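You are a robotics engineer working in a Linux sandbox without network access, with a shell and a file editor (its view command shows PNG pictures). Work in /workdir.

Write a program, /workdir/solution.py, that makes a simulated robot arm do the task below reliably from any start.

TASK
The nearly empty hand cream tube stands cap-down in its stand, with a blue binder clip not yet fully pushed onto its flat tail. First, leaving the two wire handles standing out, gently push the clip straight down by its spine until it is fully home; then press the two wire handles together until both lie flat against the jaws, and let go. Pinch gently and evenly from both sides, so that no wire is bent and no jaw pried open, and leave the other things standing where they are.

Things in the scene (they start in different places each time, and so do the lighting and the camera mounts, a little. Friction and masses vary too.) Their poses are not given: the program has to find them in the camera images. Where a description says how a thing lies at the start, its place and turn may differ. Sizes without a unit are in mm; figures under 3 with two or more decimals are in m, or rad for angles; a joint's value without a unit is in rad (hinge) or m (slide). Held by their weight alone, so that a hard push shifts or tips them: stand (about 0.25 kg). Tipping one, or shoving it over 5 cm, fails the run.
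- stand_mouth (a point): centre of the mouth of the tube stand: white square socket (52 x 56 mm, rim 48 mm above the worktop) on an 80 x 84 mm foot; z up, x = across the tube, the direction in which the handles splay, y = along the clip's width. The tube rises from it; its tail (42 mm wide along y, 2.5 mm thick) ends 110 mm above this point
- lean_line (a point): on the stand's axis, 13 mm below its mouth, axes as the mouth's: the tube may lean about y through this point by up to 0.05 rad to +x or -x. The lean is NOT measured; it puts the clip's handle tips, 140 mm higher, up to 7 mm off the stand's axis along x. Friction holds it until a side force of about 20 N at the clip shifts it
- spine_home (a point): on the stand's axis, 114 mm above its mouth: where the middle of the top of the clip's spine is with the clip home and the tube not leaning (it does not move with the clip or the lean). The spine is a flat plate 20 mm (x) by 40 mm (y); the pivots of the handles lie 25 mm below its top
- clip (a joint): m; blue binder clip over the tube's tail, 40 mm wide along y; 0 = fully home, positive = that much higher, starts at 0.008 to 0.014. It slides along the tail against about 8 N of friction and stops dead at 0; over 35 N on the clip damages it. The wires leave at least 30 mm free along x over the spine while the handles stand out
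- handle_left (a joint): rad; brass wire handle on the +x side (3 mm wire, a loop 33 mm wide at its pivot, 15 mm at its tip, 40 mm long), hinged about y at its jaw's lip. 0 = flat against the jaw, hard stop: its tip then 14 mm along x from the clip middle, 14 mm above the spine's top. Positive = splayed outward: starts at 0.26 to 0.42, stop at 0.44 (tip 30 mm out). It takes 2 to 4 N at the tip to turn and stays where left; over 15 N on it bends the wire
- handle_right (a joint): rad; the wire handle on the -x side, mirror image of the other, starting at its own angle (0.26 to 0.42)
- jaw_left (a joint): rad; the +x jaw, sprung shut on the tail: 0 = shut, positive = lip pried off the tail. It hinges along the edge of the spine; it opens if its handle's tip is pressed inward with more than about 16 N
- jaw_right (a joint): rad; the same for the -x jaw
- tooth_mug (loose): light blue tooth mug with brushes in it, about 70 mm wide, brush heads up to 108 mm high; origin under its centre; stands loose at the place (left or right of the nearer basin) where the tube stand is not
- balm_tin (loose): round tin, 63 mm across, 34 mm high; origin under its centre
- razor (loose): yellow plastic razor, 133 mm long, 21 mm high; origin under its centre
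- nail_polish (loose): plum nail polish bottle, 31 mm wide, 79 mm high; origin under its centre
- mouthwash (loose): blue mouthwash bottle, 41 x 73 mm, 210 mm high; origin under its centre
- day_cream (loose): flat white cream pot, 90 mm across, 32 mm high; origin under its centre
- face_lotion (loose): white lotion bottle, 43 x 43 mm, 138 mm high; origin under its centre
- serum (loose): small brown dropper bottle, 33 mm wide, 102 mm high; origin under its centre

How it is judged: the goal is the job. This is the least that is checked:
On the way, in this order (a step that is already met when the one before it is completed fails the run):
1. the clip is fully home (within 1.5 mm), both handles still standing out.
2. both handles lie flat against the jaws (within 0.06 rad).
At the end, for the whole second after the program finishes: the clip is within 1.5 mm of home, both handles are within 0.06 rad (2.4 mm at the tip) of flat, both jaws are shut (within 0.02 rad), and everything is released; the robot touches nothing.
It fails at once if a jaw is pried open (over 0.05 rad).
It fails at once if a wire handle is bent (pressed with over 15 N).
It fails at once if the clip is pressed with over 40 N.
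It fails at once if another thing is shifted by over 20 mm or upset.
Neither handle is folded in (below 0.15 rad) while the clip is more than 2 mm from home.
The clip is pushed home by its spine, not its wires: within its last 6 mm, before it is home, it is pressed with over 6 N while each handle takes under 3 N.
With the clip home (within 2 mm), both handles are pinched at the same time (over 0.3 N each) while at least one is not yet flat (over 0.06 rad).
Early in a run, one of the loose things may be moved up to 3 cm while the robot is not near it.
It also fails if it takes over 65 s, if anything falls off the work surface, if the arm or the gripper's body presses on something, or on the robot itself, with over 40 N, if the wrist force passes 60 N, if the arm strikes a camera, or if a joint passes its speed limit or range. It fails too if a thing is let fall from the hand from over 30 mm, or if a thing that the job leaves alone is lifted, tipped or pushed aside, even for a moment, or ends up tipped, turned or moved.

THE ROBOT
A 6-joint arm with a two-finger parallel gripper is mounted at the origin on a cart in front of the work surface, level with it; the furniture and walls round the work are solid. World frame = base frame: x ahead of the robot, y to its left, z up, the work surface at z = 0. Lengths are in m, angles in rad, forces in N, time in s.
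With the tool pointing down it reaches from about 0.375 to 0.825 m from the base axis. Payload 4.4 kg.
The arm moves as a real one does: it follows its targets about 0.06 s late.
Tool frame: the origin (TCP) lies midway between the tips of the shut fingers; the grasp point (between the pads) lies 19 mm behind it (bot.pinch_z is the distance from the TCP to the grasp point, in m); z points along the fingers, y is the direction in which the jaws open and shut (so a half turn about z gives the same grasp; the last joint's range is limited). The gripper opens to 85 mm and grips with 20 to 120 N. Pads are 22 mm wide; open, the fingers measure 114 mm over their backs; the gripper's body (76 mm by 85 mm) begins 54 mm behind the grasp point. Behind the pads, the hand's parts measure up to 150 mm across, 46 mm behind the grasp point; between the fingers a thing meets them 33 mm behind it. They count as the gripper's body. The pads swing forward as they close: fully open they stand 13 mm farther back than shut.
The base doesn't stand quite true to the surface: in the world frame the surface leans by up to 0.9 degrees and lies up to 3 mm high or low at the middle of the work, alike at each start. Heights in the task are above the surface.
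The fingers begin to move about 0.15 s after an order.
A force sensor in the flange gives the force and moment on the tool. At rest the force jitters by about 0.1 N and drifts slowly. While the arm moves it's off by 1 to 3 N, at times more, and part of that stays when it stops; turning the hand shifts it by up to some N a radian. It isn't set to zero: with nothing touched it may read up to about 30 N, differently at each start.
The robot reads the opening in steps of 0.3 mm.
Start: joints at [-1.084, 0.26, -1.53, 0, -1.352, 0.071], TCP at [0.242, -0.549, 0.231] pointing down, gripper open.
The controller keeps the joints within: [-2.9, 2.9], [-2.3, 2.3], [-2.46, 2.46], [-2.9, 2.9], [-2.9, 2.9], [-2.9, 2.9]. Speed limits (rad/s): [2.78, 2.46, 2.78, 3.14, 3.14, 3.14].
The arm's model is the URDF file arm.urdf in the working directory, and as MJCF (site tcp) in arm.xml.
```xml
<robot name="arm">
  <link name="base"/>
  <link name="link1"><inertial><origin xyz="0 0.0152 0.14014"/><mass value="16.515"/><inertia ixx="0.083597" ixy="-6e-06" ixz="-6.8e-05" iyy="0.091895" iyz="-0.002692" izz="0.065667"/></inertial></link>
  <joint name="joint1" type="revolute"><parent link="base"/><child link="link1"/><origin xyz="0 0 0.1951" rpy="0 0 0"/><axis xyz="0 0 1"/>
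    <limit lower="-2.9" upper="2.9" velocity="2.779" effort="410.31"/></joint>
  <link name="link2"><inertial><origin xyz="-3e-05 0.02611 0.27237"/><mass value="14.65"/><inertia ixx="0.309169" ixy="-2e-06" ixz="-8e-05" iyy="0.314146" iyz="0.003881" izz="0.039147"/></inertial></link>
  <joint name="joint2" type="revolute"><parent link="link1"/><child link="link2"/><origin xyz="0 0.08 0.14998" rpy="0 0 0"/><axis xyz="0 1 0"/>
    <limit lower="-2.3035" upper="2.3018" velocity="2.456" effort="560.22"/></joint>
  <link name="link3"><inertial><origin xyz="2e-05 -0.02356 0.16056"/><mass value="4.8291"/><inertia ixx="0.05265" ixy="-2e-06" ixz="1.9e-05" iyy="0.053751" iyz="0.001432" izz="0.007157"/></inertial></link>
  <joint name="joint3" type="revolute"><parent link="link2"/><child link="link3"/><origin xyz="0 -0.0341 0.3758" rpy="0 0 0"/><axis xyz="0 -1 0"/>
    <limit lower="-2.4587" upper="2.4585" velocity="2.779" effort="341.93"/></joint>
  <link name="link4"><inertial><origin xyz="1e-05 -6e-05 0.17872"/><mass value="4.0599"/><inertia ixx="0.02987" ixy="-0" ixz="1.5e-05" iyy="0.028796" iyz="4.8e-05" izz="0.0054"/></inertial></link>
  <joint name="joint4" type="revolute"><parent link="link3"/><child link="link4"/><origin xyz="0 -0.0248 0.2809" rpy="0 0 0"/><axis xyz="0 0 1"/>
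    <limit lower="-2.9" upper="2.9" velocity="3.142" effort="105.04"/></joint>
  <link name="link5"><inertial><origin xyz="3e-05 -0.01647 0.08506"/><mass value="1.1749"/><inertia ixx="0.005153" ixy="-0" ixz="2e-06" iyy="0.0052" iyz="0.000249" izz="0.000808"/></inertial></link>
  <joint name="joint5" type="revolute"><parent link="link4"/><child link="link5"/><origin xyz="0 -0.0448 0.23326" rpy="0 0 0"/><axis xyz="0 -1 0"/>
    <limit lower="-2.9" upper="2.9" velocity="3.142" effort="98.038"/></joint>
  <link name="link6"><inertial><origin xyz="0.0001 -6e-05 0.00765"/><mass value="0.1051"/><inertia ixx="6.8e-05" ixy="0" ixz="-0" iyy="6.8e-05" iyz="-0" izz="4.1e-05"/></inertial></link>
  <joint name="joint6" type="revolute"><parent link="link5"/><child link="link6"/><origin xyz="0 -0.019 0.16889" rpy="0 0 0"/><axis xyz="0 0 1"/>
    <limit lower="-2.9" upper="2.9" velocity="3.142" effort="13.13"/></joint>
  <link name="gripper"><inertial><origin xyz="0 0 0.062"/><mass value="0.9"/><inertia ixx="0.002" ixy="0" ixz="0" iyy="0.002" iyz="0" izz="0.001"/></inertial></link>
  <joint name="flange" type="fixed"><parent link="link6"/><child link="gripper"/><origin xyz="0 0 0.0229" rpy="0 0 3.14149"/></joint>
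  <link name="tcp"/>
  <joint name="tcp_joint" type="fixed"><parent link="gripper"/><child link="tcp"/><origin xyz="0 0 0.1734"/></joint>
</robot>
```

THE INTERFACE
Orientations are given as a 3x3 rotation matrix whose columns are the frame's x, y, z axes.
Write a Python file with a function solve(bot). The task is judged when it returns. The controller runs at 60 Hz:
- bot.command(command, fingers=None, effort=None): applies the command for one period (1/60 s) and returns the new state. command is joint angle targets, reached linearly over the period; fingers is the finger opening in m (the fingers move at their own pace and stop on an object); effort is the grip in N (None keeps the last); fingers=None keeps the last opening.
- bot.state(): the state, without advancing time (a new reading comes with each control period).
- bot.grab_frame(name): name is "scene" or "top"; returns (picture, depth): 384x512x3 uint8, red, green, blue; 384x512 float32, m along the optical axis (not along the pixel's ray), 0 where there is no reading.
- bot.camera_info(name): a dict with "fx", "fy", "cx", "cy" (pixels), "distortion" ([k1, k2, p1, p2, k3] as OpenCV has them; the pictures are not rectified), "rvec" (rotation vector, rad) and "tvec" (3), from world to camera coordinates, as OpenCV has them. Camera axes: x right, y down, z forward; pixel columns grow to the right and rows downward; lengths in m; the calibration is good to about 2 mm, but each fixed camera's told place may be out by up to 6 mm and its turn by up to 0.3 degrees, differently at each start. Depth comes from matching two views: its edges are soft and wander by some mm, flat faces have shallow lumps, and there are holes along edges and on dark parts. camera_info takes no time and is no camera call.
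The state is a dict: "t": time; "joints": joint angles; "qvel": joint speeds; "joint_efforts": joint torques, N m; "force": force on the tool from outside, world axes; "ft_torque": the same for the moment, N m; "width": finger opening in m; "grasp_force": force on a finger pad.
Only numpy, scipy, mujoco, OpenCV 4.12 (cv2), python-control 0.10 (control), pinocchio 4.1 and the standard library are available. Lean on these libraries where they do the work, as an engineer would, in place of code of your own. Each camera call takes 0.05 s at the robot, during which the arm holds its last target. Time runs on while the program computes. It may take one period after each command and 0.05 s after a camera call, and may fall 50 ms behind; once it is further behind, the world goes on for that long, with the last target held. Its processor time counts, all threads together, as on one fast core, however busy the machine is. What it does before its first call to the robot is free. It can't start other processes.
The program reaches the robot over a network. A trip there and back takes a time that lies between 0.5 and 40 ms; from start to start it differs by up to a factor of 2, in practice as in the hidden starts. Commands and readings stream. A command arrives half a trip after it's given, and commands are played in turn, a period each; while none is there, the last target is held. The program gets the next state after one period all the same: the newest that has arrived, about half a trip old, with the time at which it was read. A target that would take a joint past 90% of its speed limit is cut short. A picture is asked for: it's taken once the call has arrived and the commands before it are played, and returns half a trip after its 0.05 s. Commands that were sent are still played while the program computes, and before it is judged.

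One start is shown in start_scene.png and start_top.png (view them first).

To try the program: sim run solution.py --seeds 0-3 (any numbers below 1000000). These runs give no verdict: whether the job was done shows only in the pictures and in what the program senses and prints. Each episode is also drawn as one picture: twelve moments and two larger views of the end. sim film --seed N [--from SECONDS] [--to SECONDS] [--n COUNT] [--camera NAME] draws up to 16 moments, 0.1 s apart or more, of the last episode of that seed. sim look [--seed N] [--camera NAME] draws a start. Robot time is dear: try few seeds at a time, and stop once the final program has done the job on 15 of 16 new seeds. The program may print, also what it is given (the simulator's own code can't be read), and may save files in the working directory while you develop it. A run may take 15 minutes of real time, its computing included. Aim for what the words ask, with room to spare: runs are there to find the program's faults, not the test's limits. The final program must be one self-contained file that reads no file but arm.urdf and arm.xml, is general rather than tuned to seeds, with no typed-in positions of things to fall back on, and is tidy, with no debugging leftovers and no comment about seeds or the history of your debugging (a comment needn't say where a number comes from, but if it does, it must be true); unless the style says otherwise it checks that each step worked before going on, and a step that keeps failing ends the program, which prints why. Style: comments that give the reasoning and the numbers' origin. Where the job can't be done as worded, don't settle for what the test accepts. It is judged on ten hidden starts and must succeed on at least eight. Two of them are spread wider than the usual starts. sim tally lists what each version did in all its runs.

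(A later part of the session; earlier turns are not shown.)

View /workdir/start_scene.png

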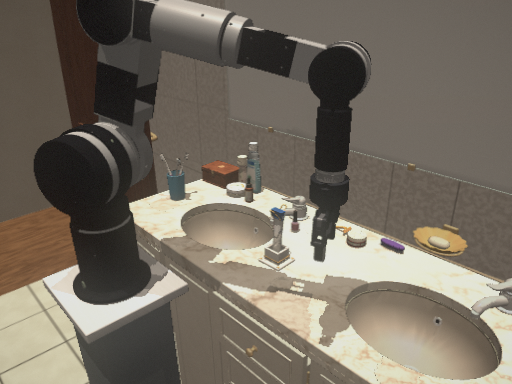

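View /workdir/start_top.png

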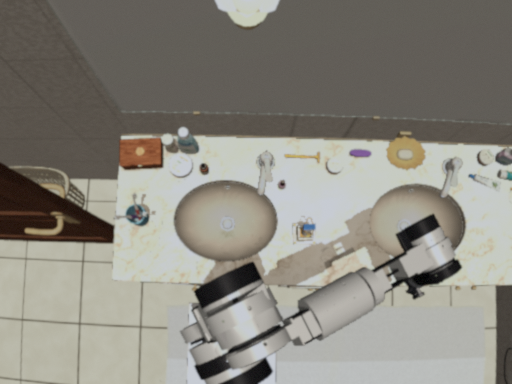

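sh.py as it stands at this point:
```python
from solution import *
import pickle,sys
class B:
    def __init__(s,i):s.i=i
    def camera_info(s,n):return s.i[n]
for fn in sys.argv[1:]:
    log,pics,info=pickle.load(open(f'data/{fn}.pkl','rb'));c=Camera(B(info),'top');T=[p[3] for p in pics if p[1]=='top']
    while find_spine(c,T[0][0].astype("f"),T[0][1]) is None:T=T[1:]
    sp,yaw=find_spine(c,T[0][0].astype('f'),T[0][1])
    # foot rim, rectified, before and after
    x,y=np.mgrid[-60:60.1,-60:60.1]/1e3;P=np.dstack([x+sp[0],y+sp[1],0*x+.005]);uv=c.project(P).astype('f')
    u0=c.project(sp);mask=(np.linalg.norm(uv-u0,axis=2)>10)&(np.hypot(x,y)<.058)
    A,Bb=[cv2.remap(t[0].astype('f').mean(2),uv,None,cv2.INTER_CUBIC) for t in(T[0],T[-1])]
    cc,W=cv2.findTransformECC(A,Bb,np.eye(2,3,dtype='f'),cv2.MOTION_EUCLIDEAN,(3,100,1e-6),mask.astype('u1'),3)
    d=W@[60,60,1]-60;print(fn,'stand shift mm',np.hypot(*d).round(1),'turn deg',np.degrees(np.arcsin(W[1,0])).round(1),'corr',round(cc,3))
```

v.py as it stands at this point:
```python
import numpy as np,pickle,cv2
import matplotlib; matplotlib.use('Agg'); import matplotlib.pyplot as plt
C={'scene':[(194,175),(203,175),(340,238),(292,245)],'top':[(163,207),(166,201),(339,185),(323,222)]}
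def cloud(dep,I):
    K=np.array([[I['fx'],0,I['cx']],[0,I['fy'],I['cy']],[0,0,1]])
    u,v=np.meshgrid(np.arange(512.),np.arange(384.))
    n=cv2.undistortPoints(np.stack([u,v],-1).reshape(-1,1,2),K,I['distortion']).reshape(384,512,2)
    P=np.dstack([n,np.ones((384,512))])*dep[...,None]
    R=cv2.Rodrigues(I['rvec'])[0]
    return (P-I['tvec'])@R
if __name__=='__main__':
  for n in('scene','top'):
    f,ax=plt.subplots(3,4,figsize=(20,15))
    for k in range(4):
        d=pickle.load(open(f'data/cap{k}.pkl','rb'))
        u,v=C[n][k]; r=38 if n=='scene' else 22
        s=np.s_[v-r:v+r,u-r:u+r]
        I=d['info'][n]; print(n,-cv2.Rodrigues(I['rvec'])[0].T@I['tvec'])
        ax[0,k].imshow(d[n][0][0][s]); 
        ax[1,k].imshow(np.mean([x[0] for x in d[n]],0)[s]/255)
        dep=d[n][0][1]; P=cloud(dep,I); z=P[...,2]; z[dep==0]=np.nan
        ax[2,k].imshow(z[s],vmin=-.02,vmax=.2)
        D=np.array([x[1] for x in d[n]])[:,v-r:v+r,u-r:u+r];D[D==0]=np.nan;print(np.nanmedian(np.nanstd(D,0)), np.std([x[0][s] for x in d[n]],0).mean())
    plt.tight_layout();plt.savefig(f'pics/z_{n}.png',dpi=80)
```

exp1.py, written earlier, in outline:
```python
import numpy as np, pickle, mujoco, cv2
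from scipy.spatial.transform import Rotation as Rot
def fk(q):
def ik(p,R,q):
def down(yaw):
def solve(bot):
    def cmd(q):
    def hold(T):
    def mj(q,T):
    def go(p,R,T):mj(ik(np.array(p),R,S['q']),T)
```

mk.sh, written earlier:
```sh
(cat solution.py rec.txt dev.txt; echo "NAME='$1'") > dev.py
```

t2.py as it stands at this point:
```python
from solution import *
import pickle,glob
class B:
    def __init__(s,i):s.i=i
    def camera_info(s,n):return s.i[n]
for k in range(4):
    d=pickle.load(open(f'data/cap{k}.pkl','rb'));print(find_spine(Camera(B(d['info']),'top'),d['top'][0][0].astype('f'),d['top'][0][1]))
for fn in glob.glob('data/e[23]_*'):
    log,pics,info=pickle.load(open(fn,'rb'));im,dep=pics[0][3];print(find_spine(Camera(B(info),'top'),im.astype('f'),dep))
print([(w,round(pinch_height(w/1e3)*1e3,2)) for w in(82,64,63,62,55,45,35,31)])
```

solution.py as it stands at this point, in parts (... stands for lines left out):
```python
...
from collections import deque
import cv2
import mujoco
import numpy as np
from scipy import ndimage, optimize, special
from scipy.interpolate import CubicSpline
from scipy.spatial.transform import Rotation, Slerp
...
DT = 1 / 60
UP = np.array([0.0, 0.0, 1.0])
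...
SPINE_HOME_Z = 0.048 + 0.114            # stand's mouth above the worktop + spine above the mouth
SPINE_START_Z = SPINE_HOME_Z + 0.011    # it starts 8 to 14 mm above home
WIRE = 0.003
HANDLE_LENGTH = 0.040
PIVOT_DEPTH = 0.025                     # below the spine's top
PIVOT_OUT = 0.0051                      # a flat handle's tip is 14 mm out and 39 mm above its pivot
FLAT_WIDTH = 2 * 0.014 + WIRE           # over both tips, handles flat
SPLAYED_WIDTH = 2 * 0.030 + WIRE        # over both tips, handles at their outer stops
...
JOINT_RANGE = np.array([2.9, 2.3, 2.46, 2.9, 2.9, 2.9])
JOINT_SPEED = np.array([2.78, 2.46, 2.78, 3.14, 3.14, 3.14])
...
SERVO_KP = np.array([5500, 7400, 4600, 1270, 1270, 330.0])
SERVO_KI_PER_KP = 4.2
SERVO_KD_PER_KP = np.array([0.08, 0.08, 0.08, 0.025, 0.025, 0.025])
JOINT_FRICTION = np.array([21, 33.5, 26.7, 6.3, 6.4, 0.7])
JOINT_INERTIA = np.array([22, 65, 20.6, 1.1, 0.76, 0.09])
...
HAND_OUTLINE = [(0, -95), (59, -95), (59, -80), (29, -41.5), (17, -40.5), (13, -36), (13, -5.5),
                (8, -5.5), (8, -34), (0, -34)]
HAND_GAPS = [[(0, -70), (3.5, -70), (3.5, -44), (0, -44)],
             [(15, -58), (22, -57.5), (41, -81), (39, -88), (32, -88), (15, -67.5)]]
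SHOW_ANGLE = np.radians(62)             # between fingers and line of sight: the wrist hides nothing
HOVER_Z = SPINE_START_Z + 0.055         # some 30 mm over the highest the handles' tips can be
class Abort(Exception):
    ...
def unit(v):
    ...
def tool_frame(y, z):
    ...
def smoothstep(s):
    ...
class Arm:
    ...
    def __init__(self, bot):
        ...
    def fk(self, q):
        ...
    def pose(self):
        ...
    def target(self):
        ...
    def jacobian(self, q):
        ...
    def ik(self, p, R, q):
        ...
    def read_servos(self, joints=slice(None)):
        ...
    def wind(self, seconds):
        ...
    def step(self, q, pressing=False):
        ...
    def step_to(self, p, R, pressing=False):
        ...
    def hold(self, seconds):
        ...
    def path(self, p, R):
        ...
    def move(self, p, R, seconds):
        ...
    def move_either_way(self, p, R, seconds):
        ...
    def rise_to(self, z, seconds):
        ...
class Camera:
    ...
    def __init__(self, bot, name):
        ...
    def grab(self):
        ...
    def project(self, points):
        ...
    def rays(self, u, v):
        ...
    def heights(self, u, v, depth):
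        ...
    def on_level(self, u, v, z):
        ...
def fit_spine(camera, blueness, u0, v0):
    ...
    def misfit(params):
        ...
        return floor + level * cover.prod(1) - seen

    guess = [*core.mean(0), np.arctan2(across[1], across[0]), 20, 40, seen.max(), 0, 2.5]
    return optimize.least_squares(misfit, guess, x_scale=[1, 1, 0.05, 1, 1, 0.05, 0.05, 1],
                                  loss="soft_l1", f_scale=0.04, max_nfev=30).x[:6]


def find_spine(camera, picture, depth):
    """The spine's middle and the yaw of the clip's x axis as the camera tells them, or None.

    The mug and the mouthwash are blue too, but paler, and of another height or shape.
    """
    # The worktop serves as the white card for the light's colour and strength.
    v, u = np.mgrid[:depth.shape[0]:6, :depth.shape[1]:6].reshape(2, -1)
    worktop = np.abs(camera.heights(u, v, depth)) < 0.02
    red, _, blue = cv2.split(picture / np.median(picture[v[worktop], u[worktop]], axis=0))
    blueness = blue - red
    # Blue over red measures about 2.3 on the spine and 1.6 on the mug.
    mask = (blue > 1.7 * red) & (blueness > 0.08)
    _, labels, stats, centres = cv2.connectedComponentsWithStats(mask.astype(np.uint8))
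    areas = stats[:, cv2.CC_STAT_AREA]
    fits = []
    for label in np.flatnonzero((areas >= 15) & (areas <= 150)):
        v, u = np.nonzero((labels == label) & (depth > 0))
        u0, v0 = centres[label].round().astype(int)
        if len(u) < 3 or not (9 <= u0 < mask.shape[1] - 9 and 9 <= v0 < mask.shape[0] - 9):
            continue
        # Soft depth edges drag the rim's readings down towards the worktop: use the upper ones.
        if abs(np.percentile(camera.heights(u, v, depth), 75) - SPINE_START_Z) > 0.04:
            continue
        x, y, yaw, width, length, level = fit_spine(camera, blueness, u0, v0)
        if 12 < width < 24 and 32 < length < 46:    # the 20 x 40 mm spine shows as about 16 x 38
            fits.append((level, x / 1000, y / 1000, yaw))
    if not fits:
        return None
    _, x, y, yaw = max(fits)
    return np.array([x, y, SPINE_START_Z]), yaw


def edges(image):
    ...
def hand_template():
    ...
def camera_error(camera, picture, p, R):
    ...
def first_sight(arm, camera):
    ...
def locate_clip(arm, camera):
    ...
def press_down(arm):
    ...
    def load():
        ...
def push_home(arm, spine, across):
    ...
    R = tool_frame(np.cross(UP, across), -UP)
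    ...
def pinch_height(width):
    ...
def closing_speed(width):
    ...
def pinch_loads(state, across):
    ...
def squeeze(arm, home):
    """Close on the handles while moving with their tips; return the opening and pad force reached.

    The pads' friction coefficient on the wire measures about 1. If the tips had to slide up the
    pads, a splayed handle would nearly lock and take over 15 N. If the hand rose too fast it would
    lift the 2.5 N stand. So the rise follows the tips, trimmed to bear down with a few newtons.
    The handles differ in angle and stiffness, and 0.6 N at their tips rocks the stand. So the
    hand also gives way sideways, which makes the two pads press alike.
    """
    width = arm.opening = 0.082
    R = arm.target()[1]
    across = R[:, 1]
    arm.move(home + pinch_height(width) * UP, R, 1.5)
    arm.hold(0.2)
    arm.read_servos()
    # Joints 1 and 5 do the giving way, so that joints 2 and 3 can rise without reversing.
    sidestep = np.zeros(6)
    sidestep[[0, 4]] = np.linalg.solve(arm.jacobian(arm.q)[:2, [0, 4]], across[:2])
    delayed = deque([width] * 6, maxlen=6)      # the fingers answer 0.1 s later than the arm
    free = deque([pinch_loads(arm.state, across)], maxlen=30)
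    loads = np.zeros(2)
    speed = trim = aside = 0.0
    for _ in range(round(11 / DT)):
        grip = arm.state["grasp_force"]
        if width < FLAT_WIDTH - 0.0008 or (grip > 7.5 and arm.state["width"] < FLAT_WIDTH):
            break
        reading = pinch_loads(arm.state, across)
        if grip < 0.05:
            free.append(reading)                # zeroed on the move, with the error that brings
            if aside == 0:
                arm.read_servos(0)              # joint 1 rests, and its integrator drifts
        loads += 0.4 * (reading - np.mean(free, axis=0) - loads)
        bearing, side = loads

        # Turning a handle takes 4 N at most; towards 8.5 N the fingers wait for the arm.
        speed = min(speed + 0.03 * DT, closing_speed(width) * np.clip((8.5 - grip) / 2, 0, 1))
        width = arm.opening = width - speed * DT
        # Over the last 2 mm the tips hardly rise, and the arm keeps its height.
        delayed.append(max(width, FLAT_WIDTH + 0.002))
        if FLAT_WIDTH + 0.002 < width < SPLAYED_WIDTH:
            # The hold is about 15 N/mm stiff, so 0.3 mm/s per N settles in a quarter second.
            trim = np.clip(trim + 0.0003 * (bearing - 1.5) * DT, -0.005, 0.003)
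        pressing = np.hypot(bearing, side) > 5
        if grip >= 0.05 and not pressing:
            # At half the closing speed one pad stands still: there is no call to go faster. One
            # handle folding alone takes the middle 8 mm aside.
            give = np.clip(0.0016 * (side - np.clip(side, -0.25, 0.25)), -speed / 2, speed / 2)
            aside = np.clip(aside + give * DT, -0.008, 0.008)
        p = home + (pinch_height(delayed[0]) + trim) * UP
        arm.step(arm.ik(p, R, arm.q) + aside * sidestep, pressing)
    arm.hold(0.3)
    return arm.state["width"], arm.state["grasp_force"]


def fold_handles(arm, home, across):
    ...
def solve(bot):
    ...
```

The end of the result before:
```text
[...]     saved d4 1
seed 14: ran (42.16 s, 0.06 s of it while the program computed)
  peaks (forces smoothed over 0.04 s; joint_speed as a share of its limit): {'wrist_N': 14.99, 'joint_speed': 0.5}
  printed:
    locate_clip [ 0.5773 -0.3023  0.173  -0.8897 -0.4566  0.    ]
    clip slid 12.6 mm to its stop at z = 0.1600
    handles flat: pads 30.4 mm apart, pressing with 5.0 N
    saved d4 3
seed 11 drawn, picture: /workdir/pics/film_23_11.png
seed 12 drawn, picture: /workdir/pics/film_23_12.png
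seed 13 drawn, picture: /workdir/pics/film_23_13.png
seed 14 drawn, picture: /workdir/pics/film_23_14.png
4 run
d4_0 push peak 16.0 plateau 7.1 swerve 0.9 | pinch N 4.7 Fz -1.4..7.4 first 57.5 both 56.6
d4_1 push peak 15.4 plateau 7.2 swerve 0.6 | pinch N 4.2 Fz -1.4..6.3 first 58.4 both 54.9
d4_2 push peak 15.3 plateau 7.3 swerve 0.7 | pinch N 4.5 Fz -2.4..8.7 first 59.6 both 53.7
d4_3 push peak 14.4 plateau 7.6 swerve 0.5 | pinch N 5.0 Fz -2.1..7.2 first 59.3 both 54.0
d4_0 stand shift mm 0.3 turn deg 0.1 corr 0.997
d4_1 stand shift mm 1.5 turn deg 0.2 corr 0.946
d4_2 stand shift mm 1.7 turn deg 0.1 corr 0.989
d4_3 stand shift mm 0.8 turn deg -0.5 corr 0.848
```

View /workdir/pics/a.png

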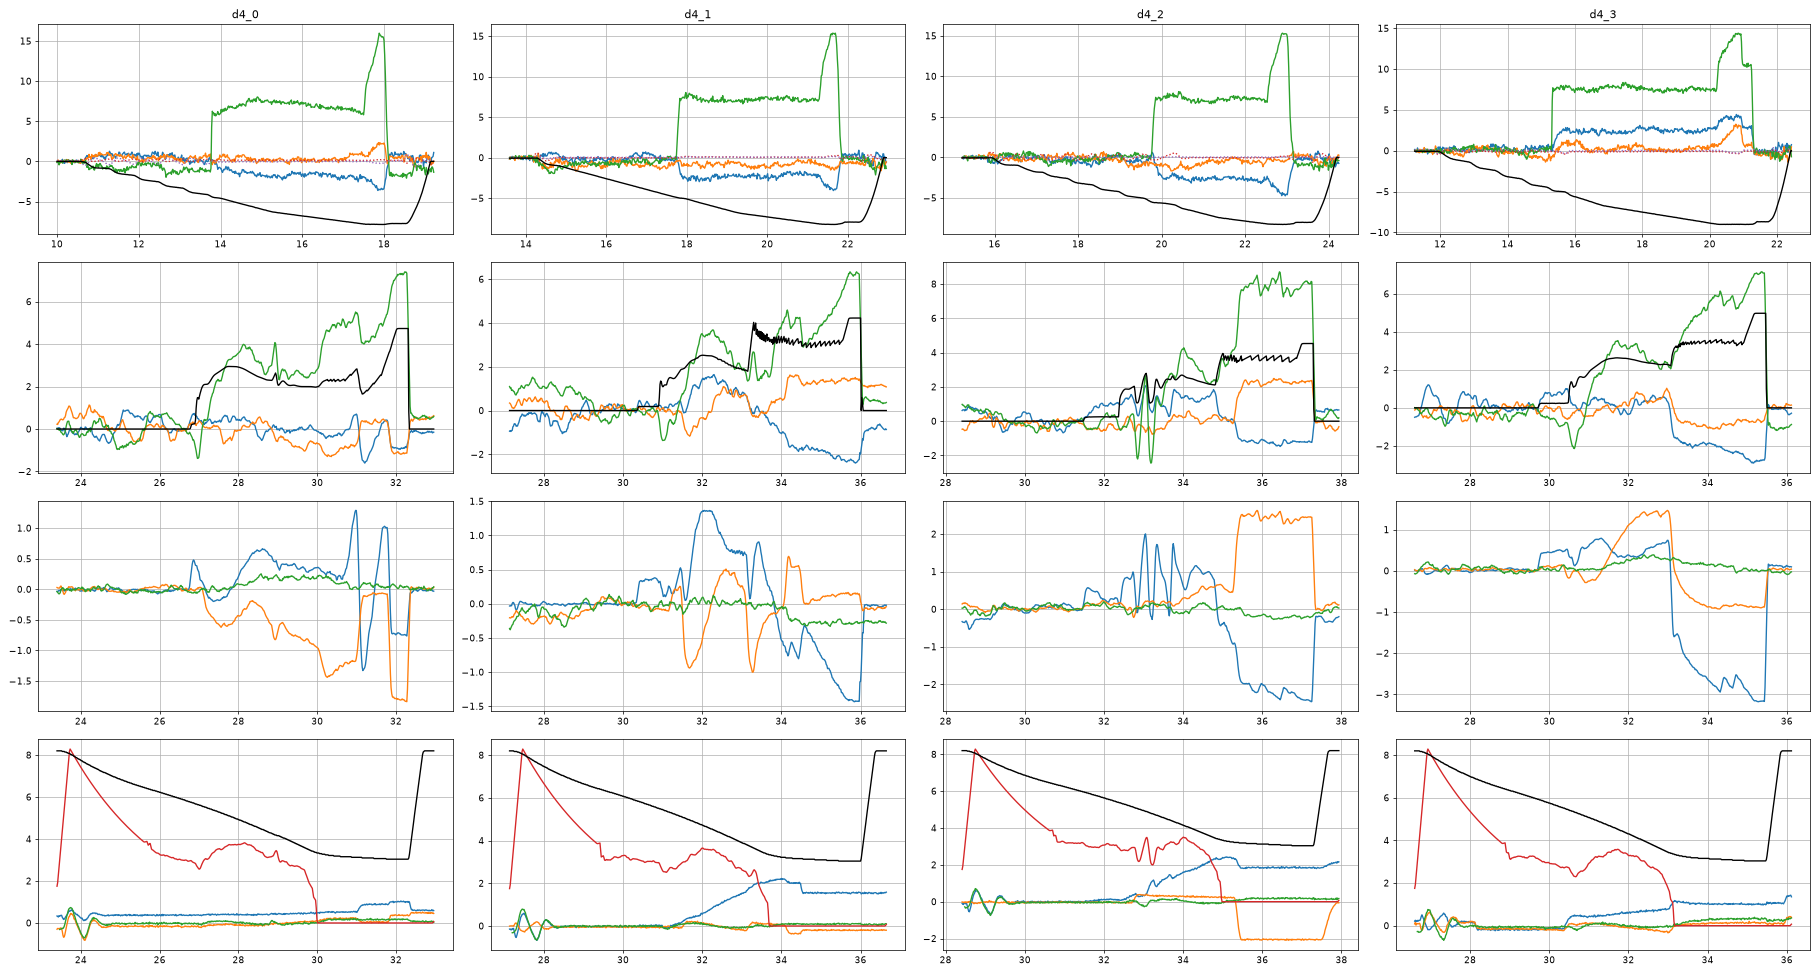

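```bash
cd /workdir; python3 - <<'E'
s=open('solution.py').read()
a='''        if grip >= 0.05 and not pressing:
            # At half the closing speed one pad stands still: there is no call to go faster. One
            # handle folding alone takes the middle 8 mm aside.
'''
b='''        # Near the end the load hovers about those 5 N, where a reversing joint would jump.
        if grip >= 0.05 and not pressing and width > FLAT_WIDTH + 0.005:
            # At half the closing speed one pad stands still: there is no call to go faster. One
            # handle folding alone takes the middle 8 mm aside.
'''
assert a in s
s=s.replace(a,b).replace("        pressing = np.hypot(bearing, side) > 5\n","        pressing = np.hypot(bearing, side) > 5      # the servos stop integrating above 5 N\n")
open('solution.py','w').write(s)
E
sh mk.sh d5; sim run dev.py --seeds 10,12,15 | grep -v camera_err; python3 pl.py d5_0 d5_1 d5_2; python3 sh.py d5_0 d5_1 d5_2; sim film --seed 10 --from 20 --to 30 --n 2 --camera top
```

View /workdir/pics/a.png

```text
seed 10: ran (40.26 s, 0.26 s of it while the program computed)
  peaks (forces smoothed over 0.04 s; joint_speed as a share of its limit): {'wrist_N': 16.72, 'joint_speed': 0.72}
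  printed:
    locate_clip [ 0.4873  0.3691  0.173  -0.979   0.2037  0.    ]
    clip slid 13.0 mm to its stop at z = 0.1628
    handles flat: pads 30.4 mm apart, pressing with 4.7 N
    saved d5 1
seed 12: ran (43.86 s, 0.05 s of it while the program computed)
  peaks (forces smoothed over 0.04 s; joint_speed as a share of its limit): {'wrist_N': 16.72, 'joint_speed': 0.5}
  printed:
    locate_clip [ 0.3657 -0.3904  0.173  -0.7843  0.6204  0.    ]
    clip slid 8.0 mm to its stop at z = 0.1622
    handles flat: pads 30.4 mm apart, pressing with 4.6 N
    saved d5 2
seed 15: ran (8.67 s, 0.12 s of it while the program computed)
  peaks (forces smoothed over 0.04 s; joint_speed as a share of its limit): {'wrist_N': 0.9, 'joint_speed': 0.19}
  printed:
    stopped: the clip's blue spine is not to be seen from above
    saved d5 0
seed 10 drawn, picture: /workdir/pics/film_26_10.png
seed 12 drawn, picture: /workdir/pics/film_26_12.png
seed 15 drawn, picture: /workdir/pics/film_26_15.png
3 run
picture: /workdir/pics/part_0_10.png
Traceback (most recent call last):
  File "/workdir/pl.py", line 27, in <module>
    c=Camera(B(info),'scene');u,v=c.project(np.r_[p0[:2],.12])[0];r=.13*409/np.linalg.norm(p0-c.centre)
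                                                  ^^
NameError: name 'p0' is not defined
Traceback (most recent call last):
  File "/workdir/sh.py", line 8, in <module>
    while find_spine(c,T[0][0].astype("f"),T[0][1]) is None:T=T[1:]
                       ~^^^
IndexError: list index out of range
```

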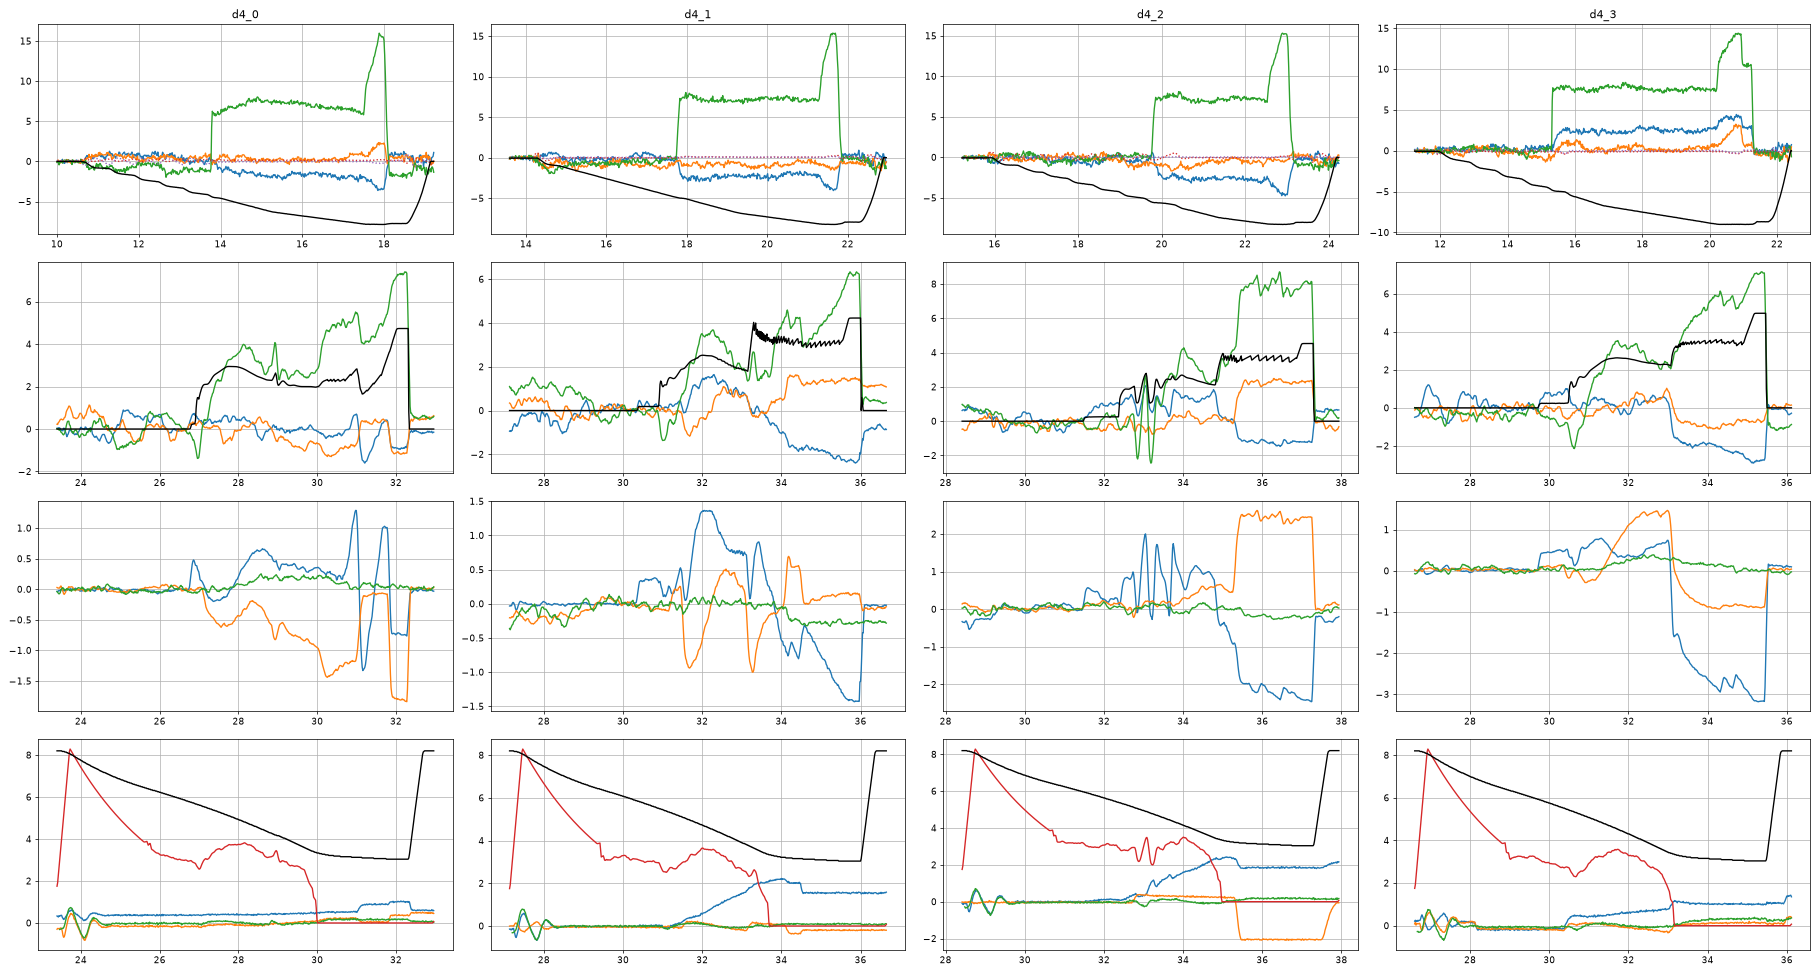

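```bash
cd /workdir; python3 sh.py d5_1 d5_2; python3 pl.py d5_1 d5_2; cat > v8.py <<'E'
from solution import *
import pickle,glob,sys
import matplotlib;matplotlib.use('Agg');import matplotlib.pyplot as plt
np.set_printoptions(precision=2,suppress=True,linewidth=170)
class B:
    def __init__(s,i):s.i=i
    def camera_info(s,n):return s.i[n]
for fn in ['data/d5_0.pkl']+sorted(glob.glob('data/d[124]_*')+glob.glob('data/e[23]_*')):
    log,pics,info=pickle.load(open(fn,'rb'));camera=Camera(B(info),'top');T=[p[3] for p in pics if p[1]=='top'];picture,depth=T[1];picture=picture.astype('f')
    v, u = np.mgrid[:depth.shape[0]:6, :depth.shape[1]:6].reshape(2, -1)
    worktop = np.abs(camera.heights(u, v, depth)) < 0.02;w=np.median(picture[v[worktop], u[worktop]], axis=0)
    red, gr, blue = cv2.split(picture / w);b=blue-red;print(fn,w)
    _, labels, stats, centres = cv2.connectedComponentsWithStats(((blue>1.35*red)&(b>.08)).astype('u1'))
    for l in range(1,len(stats)):
        m=labels==l;v,u=np.nonzero(m&(depth>0))
        if m.sum()<12 or not 10<centres[l][0]<500 or not 10<centres[l][1]<370:continue
        h=np.percentile(camera.heights(u,v,depth),75) if len(u) else np.nan
        if not h<.11:print('    ',m.sum(),len(u),round(h,3),'ratio',np.percentile((blue/red)[m],80).round(2),fit_spine(camera,b,*centres[l].round().astype(int)))
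    if 'd5_0' in fn:
        f,ax=plt.subplots(1,3,figsize=(20,8));ax[0].imshow(picture/255);ax[1].imshow(b[130:280,120:400]);ax[2].imshow(depth[130:280,120:400],vmin=1.6,vmax=2);plt.tight_layout();plt.savefig('pics/c.png',dpi=80)
E
python3 v8.py 2>/dev/null
```

View /workdir/pics/c.png

View /workdir/pics/part_0_10.png

View /workdir/pics/a.png

```text
d5_1 stand shift mm 0.1 turn deg 0.2 corr 0.998
d5_2 stand shift mm 1.7 turn deg -0.3 corr 0.987
d5_1 push peak 15.7 plateau 7.0 swerve 0.5 | pinch N 4.7 Fz -0.6..8.6 first 55.8 both 55.2
d5_2 push peak 15.9 plateau 7.3 swerve 0.6 | pinch N 4.6 Fz -2.4..9.3 first 59.6 both 53.7
data/d5_0.pkl [197. 201. 205.]
     46 39 0.164 ratio 1.62 [ 473.77 -383.54   -2.87   16.26   38.66    0.31]
data/d1_0.pkl [213. 200. 182.]
     19 19 0.144 ratio 1.45 [685.36  64.73   2.93  37.19 260.24   0.1 ]
     59 36 0.162 ratio 2.64 [ 546.61 -378.68   -3.11   17.02   38.22    0.52]
data/d1_1.pkl [215. 202. 181.]
     28 28 0.137 ratio 1.43 [706.2  168.94   3.23  23.88  57.65   0.11]
     57 53 0.172 ratio 2.53 [511.95 259.75   2.55  15.7   38.54   0.49]
data/d1_2.pkl [198. 204. 201.]
     56 52 0.166 ratio 2.07 [ 368.09 -275.2     2.69   16.86   36.84    0.43]
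data/d2_0.pkl [209. 200. 177.]
     50 39 0.166 ratio 1.95 [488.55 372.73   2.93  15.8   39.83   0.38]
data/d2_1.pkl [201. 196. 177.]
     55 41 0.168 ratio 1.85 [ 382.97 -271.56    2.95   17.     39.16    0.34]
data/d2_2.pkl [199. 202. 195.]
     58 52 0.155 ratio 2.28 [ 365.75 -385.76    2.47   17.19   36.9     0.42]
data/d2_3.pkl [209. 197. 178.]
     66 65 0.147 ratio 1.42 [679.49 136.46   3.18  22.87  47.18   0.12]
     61 51 0.162 ratio 2.55 [382.4  293.36   2.66  15.28  38.69   0.48]
data/d4_0.pkl [209. 197. 177.]
     68 66 0.139 ratio 1.44 [679.58 136.62   3.19  22.82  47.26   0.12]
     61 41 0.164 ratio 2.57 [382.41 293.38   2.66  15.38  38.78   0.48]
data/d4_1.pkl [201. 196. 177.]
     55 37 0.17 ratio 1.85 [ 382.96 -271.6     2.95   17.13   39.08    0.34]
data/d4_2.pkl [199. 202. 195.]
     58 52 0.155 ratio 2.28 [ 365.75 -385.76    2.47   17.19   36.9     0.42]
data/d4_3.pkl [211. 199. 178.]
     54 35 0.166 ratio 2.55 [ 575.48 -295.4    -2.67   15.83   38.47    0.46]
data/e2_0.pkl [204. 209. 209.]
     53 48 0.17 ratio 2.03 [521.2  282.76   2.6   15.73  39.09   0.43]
data/e2_1.pkl [183. 186. 191.]
     45 33 0.161 ratio 1.78 [551.96 278.51   2.64  15.8   38.71   0.32]
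data/e2_2.pkl [198. 204. 202.]
     55 53 0.165 ratio 2.06 [ 368.08 -275.21    2.69   16.85   36.88    0.42]
data/e3_0.pkl [218. 212. 190.]
     15 15 0.151 ratio 1.46 [708.9  171.18   3.28  22.12  53.04   0.1 ]
     55 47 0.177 ratio 2.48 [480.36 267.32   2.64  15.66  38.9    0.43]
```

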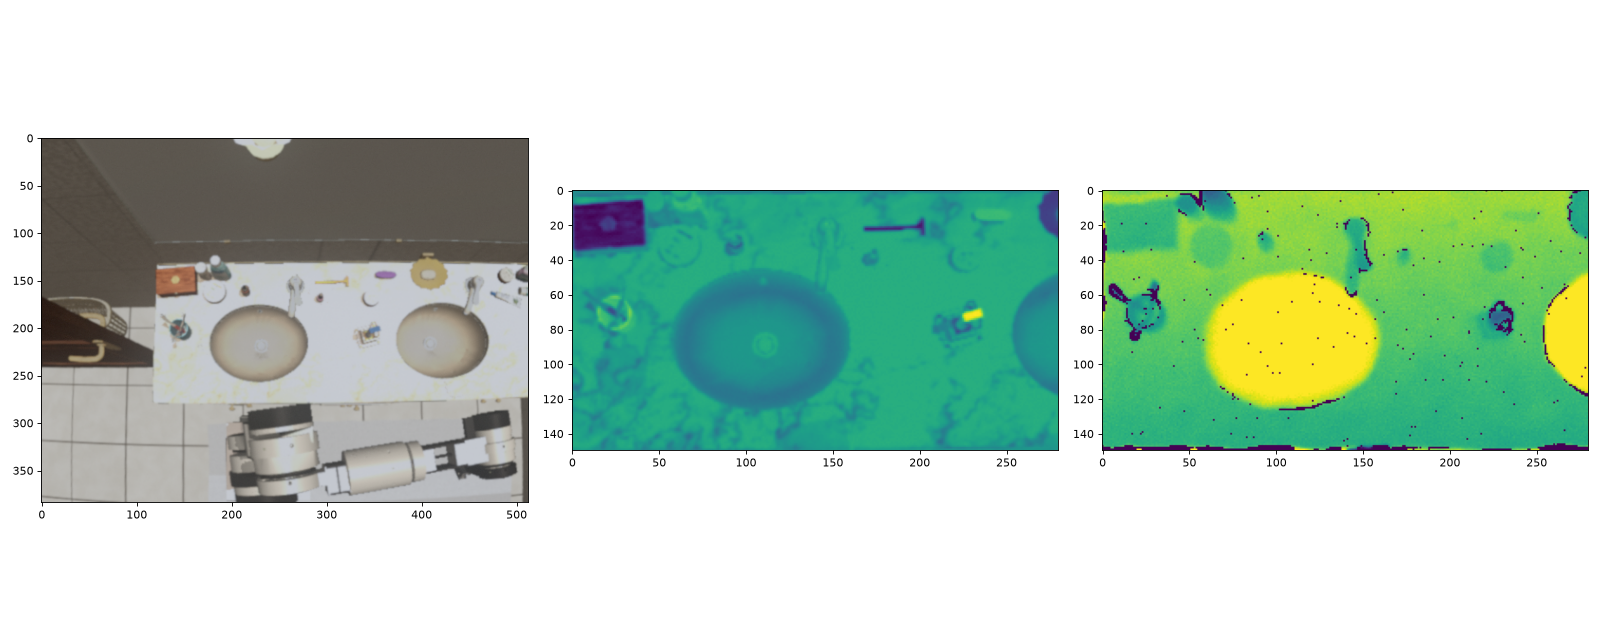

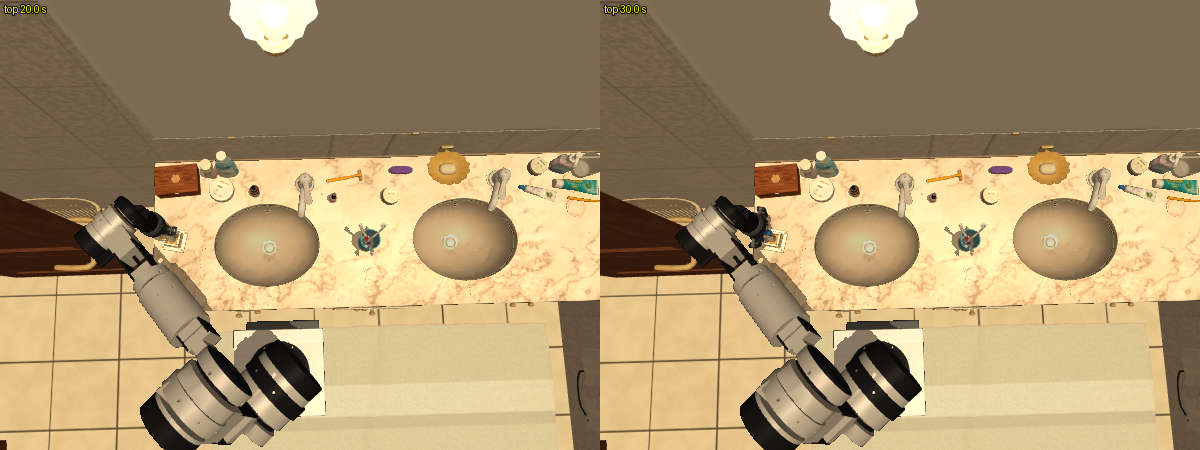

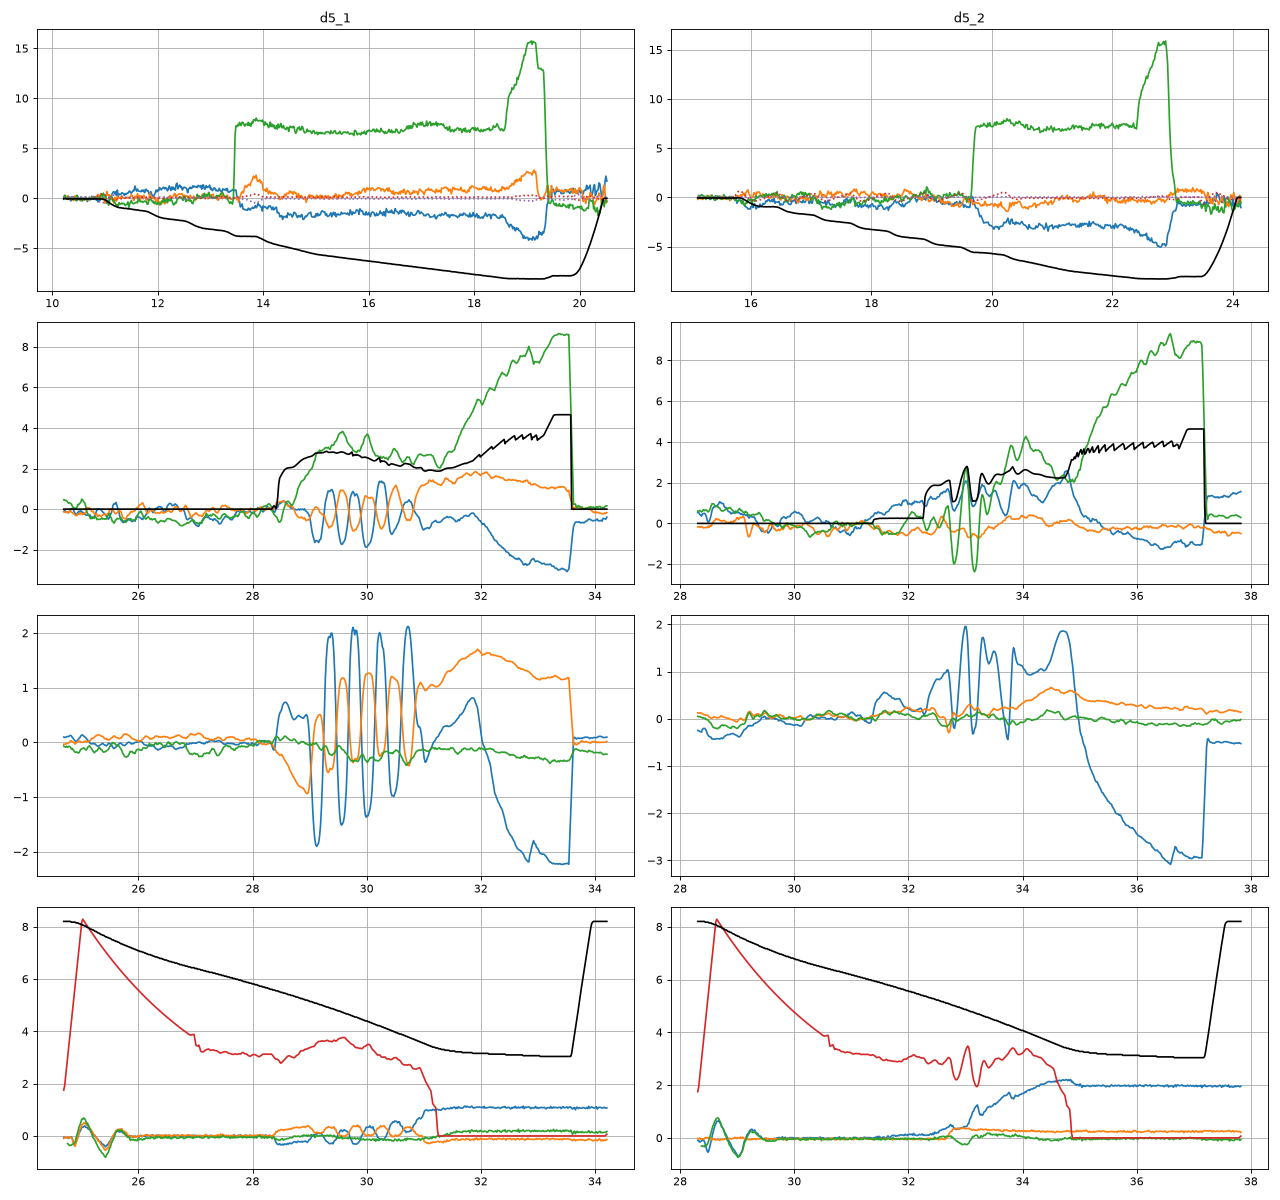

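```bash
cd /workdir; python3 - <<'E'
s=open('solution.py').read()
def rep(a,b):
    global s
    assert s.count(a)==1,a
    s=s.replace(a,b)
a=s.index('def find_spine');b=s.index('def edges')
s=s[:a]+'''def spine_candidates(camera, blueness, depth, threshold):
    """Blue patches of the spine's height and shape, each as (blueness, x, y, yaw)."""
    _, labels, stats, centres = cv2.connectedComponentsWithStats((blueness > threshold).astype(np.uint8))
    areas = stats[:, cv2.CC_STAT_AREA]
    for label in np.flatnonzero((areas >= 20) & (areas <= 120)):
        v, u = np.nonzero((labels == label) & (depth > 0))
        u0, v0 = centres[label].round().astype(int)
        if len(u) < 3 or not (9 <= u0 < depth.shape[1] - 9 and 9 <= v0 < depth.shape[0] - 9):
            continue
        # Soft depth edges drag the rim's readings down towards the worktop: use the upper ones.
        if abs(np.percentile(camera.heights(u, v, depth), 75) - SPINE_START_Z) > 0.045:
            continue
        x, y, yaw, width, length, level = fit_spine(camera, blueness, u0, v0)
        if 12 < width < 22 and 32 < length < 44:    # the 20 x 40 mm spine shows as about 16 x 38
            yield level, x / 1000, y / 1000, yaw


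def find_spine(camera, picture, depth):
    """The spine's middle and the yaw of the clip's x axis as the camera tells them, or None."""
    # The worktop serves as the white card for the light's colour and strength.
    v, u = np.mgrid[:depth.shape[0]:6, :depth.shape[1]:6].reshape(2, -1)
    worktop = np.abs(camera.heights(u, v, depth)) < 0.02
    red, _, blue = cv2.split(picture / np.median(picture[v[worktop], u[worktop]], axis=0))
    # Blue less red measures 0.3 to 0.5 on the spine and 0.12 on the mouthwash; the mug is as blue
    # as a pale spine but much lower. The lower thresholds allow for shadow and glare.
    for threshold in (0.24, 0.18, 0.13):
        best = max(spine_candidates(camera, blue - red, depth, threshold), default=None)
        if best is not None:
            _, x, y, yaw = best
            return np.array([x, y, SPINE_START_Z]), yaw
    return None


'''+s[b:]
rep('''        # Near the end the load hovers about those 5 N, where a reversing joint would jump.''','''        # Near the end the load hovers about those 5 N, where starting a joint would make it jump.''')
rep('''            aside = np.clip(aside + give * DT, -0.008, 0.008)
''','''            if give * aside >= 0:               # one way only: reversing sets the joints hunting
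                aside = np.clip(aside + give * DT, -0.008, 0.008)
''')
rep("which makes the two pads press alike","which evens out the two pads' forces")
open('solution.py','w').write(s)
E
cat > t3.py <<'E'
from solution import *
from v import cloud
import pickle,glob
from exp1 import fk,M,D
np.set_printoptions(precision=3,suppress=True,linewidth=170)
class B:
    def __init__(s,i):s.i=i
    def camera_info(s,n):return s.i[n]
for fn in sorted(glob.glob('data/d[1-5]_*')+glob.glob('data/e[23]_*')):
    log,pics,info=pickle.load(open(fn,'rb'));c=Camera(B(info),'top');T=[p for p in pics if p[1]=='top'][:3]
    r=[find_spine(c,p[3][0].astype('f'),p[3][1]) for p in T]
    # door edge and wrist cap
    P=cloud(T[0][3][1],info['top']).reshape(-1,3);m=(P[:,0]>.38)&(P[:,0]<.55)&(P[:,1]>.47)&(P[:,1]<.7)&(P[:,2]>.4)&(P[:,2]<.7)
    dy=np.percentile(P[m,1],[3,20]) if m.any() else None
    fk(T[0][2]['joints']);o=D.xpos[4];Rw=D.xmat[3].reshape(3,3);L=(P-fk(T[0][2]['joints'])[0]);w=(np.abs((P-o)@Rw[:,2])<.05)&(np.abs((P-o)@Rw[:,0])<.08)&(np.abs((P-o)@Rw[:,1])<.25)
    print(fn[5:],[None if x is None else x[0][:2] for x in r],'door',dy,'cap',np.percentile(L[w]@Rw[:,1],99.5).round(3))
E
python3 t3.py
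```

```text
d1_0.pkl [array([ 0.547, -0.379]), array([ 0.547, -0.379]), array([ 0.547, -0.379])] door [0.531 0.533] cap 0.112
d1_1.pkl [array([0.512, 0.26 ]), array([0.512, 0.26 ]), array([0.512, 0.26 ])] door [0.534 0.538] cap 0.113
d1_2.pkl [array([ 0.368, -0.275]), array([ 0.368, -0.275]), array([ 0.368, -0.275])] door [0.536 0.539] cap 0.11
d2_0.pkl [array([0.489, 0.373]), array([0.489, 0.373]), array([0.489, 0.373])] door [0.533 0.537] cap 0.116
d2_1.pkl [array([ 0.383, -0.272]), array([ 0.383, -0.272]), array([ 0.383, -0.272])] door [0.536 0.539] cap 0.115
d2_2.pkl [None, array([ 0.366, -0.386]), array([ 0.366, -0.386])] door [0.54  0.543] cap 0.114
d2_3.pkl [array([0.382, 0.293]), array([0.382, 0.293]), array([0.382, 0.293])] door [0.534 0.537] cap 0.103
d3_0.pkl [array([0.382, 0.293]), array([0.382, 0.293]), array([0.382, 0.293])] door [0.534 0.537] cap 0.103
d3_1.pkl [array([ 0.383, -0.272]), array([ 0.383, -0.272]), array([ 0.383, -0.272])] door [0.536 0.539] cap 0.115
d3_2.pkl [None, array([ 0.366, -0.386]), array([ 0.366, -0.386])] door [0.54  0.543] cap 0.114
d4_0.pkl [array([0.382, 0.293]), array([0.382, 0.293]), array([0.382, 0.293])] door [0.534 0.537] cap 0.103
d4_1.pkl [array([ 0.383, -0.272]), array([ 0.383, -0.272]), array([ 0.383, -0.272])] door [0.536 0.539] cap 0.115
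d4_2.pkl [None, array([ 0.366, -0.386]), array([ 0.366, -0.386])] door [0.54  0.543] cap 0.114
d4_3.pkl [array([ 0.575, -0.295]), array([ 0.575, -0.295]), array([ 0.575, -0.295])] door [0.54  0.543] cap 0.113
d5_0.pkl [array([ 0.474, -0.384]), array([ 0.474, -0.384]), array([ 0.474, -0.384])] door [0.536 0.54 ] cap 0.111
d5_1.pkl [array([0.489, 0.373]), array([0.489, 0.373]), array([0.489, 0.373])] door [0.533 0.537] cap 0.116
d5_2.pkl [None, array([ 0.366, -0.386]), array([ 0.366, -0.386])] door [0.54  0.543] cap 0.114
e2_0.pkl [array([0.521, 0.283]), array([0.521, 0.283]), array([0.521, 0.283])] door [0.531 0.535] cap 0.112
e2_1.pkl [array([0.552, 0.279]), array([0.552, 0.279]), array([0.552, 0.279])] door [0.532 0.534] cap 0.116
e2_2.pkl [array([ 0.368, -0.275]), array([ 0.368, -0.275]), array([ 0.368, -0.275])] door [0.536 0.539] cap 0.111
e3_0.pkl [array([0.48 , 0.267]), array([0.48 , 0.267]), array([0.48 , 0.267])] door [0.534 0.537] cap 0.116
```

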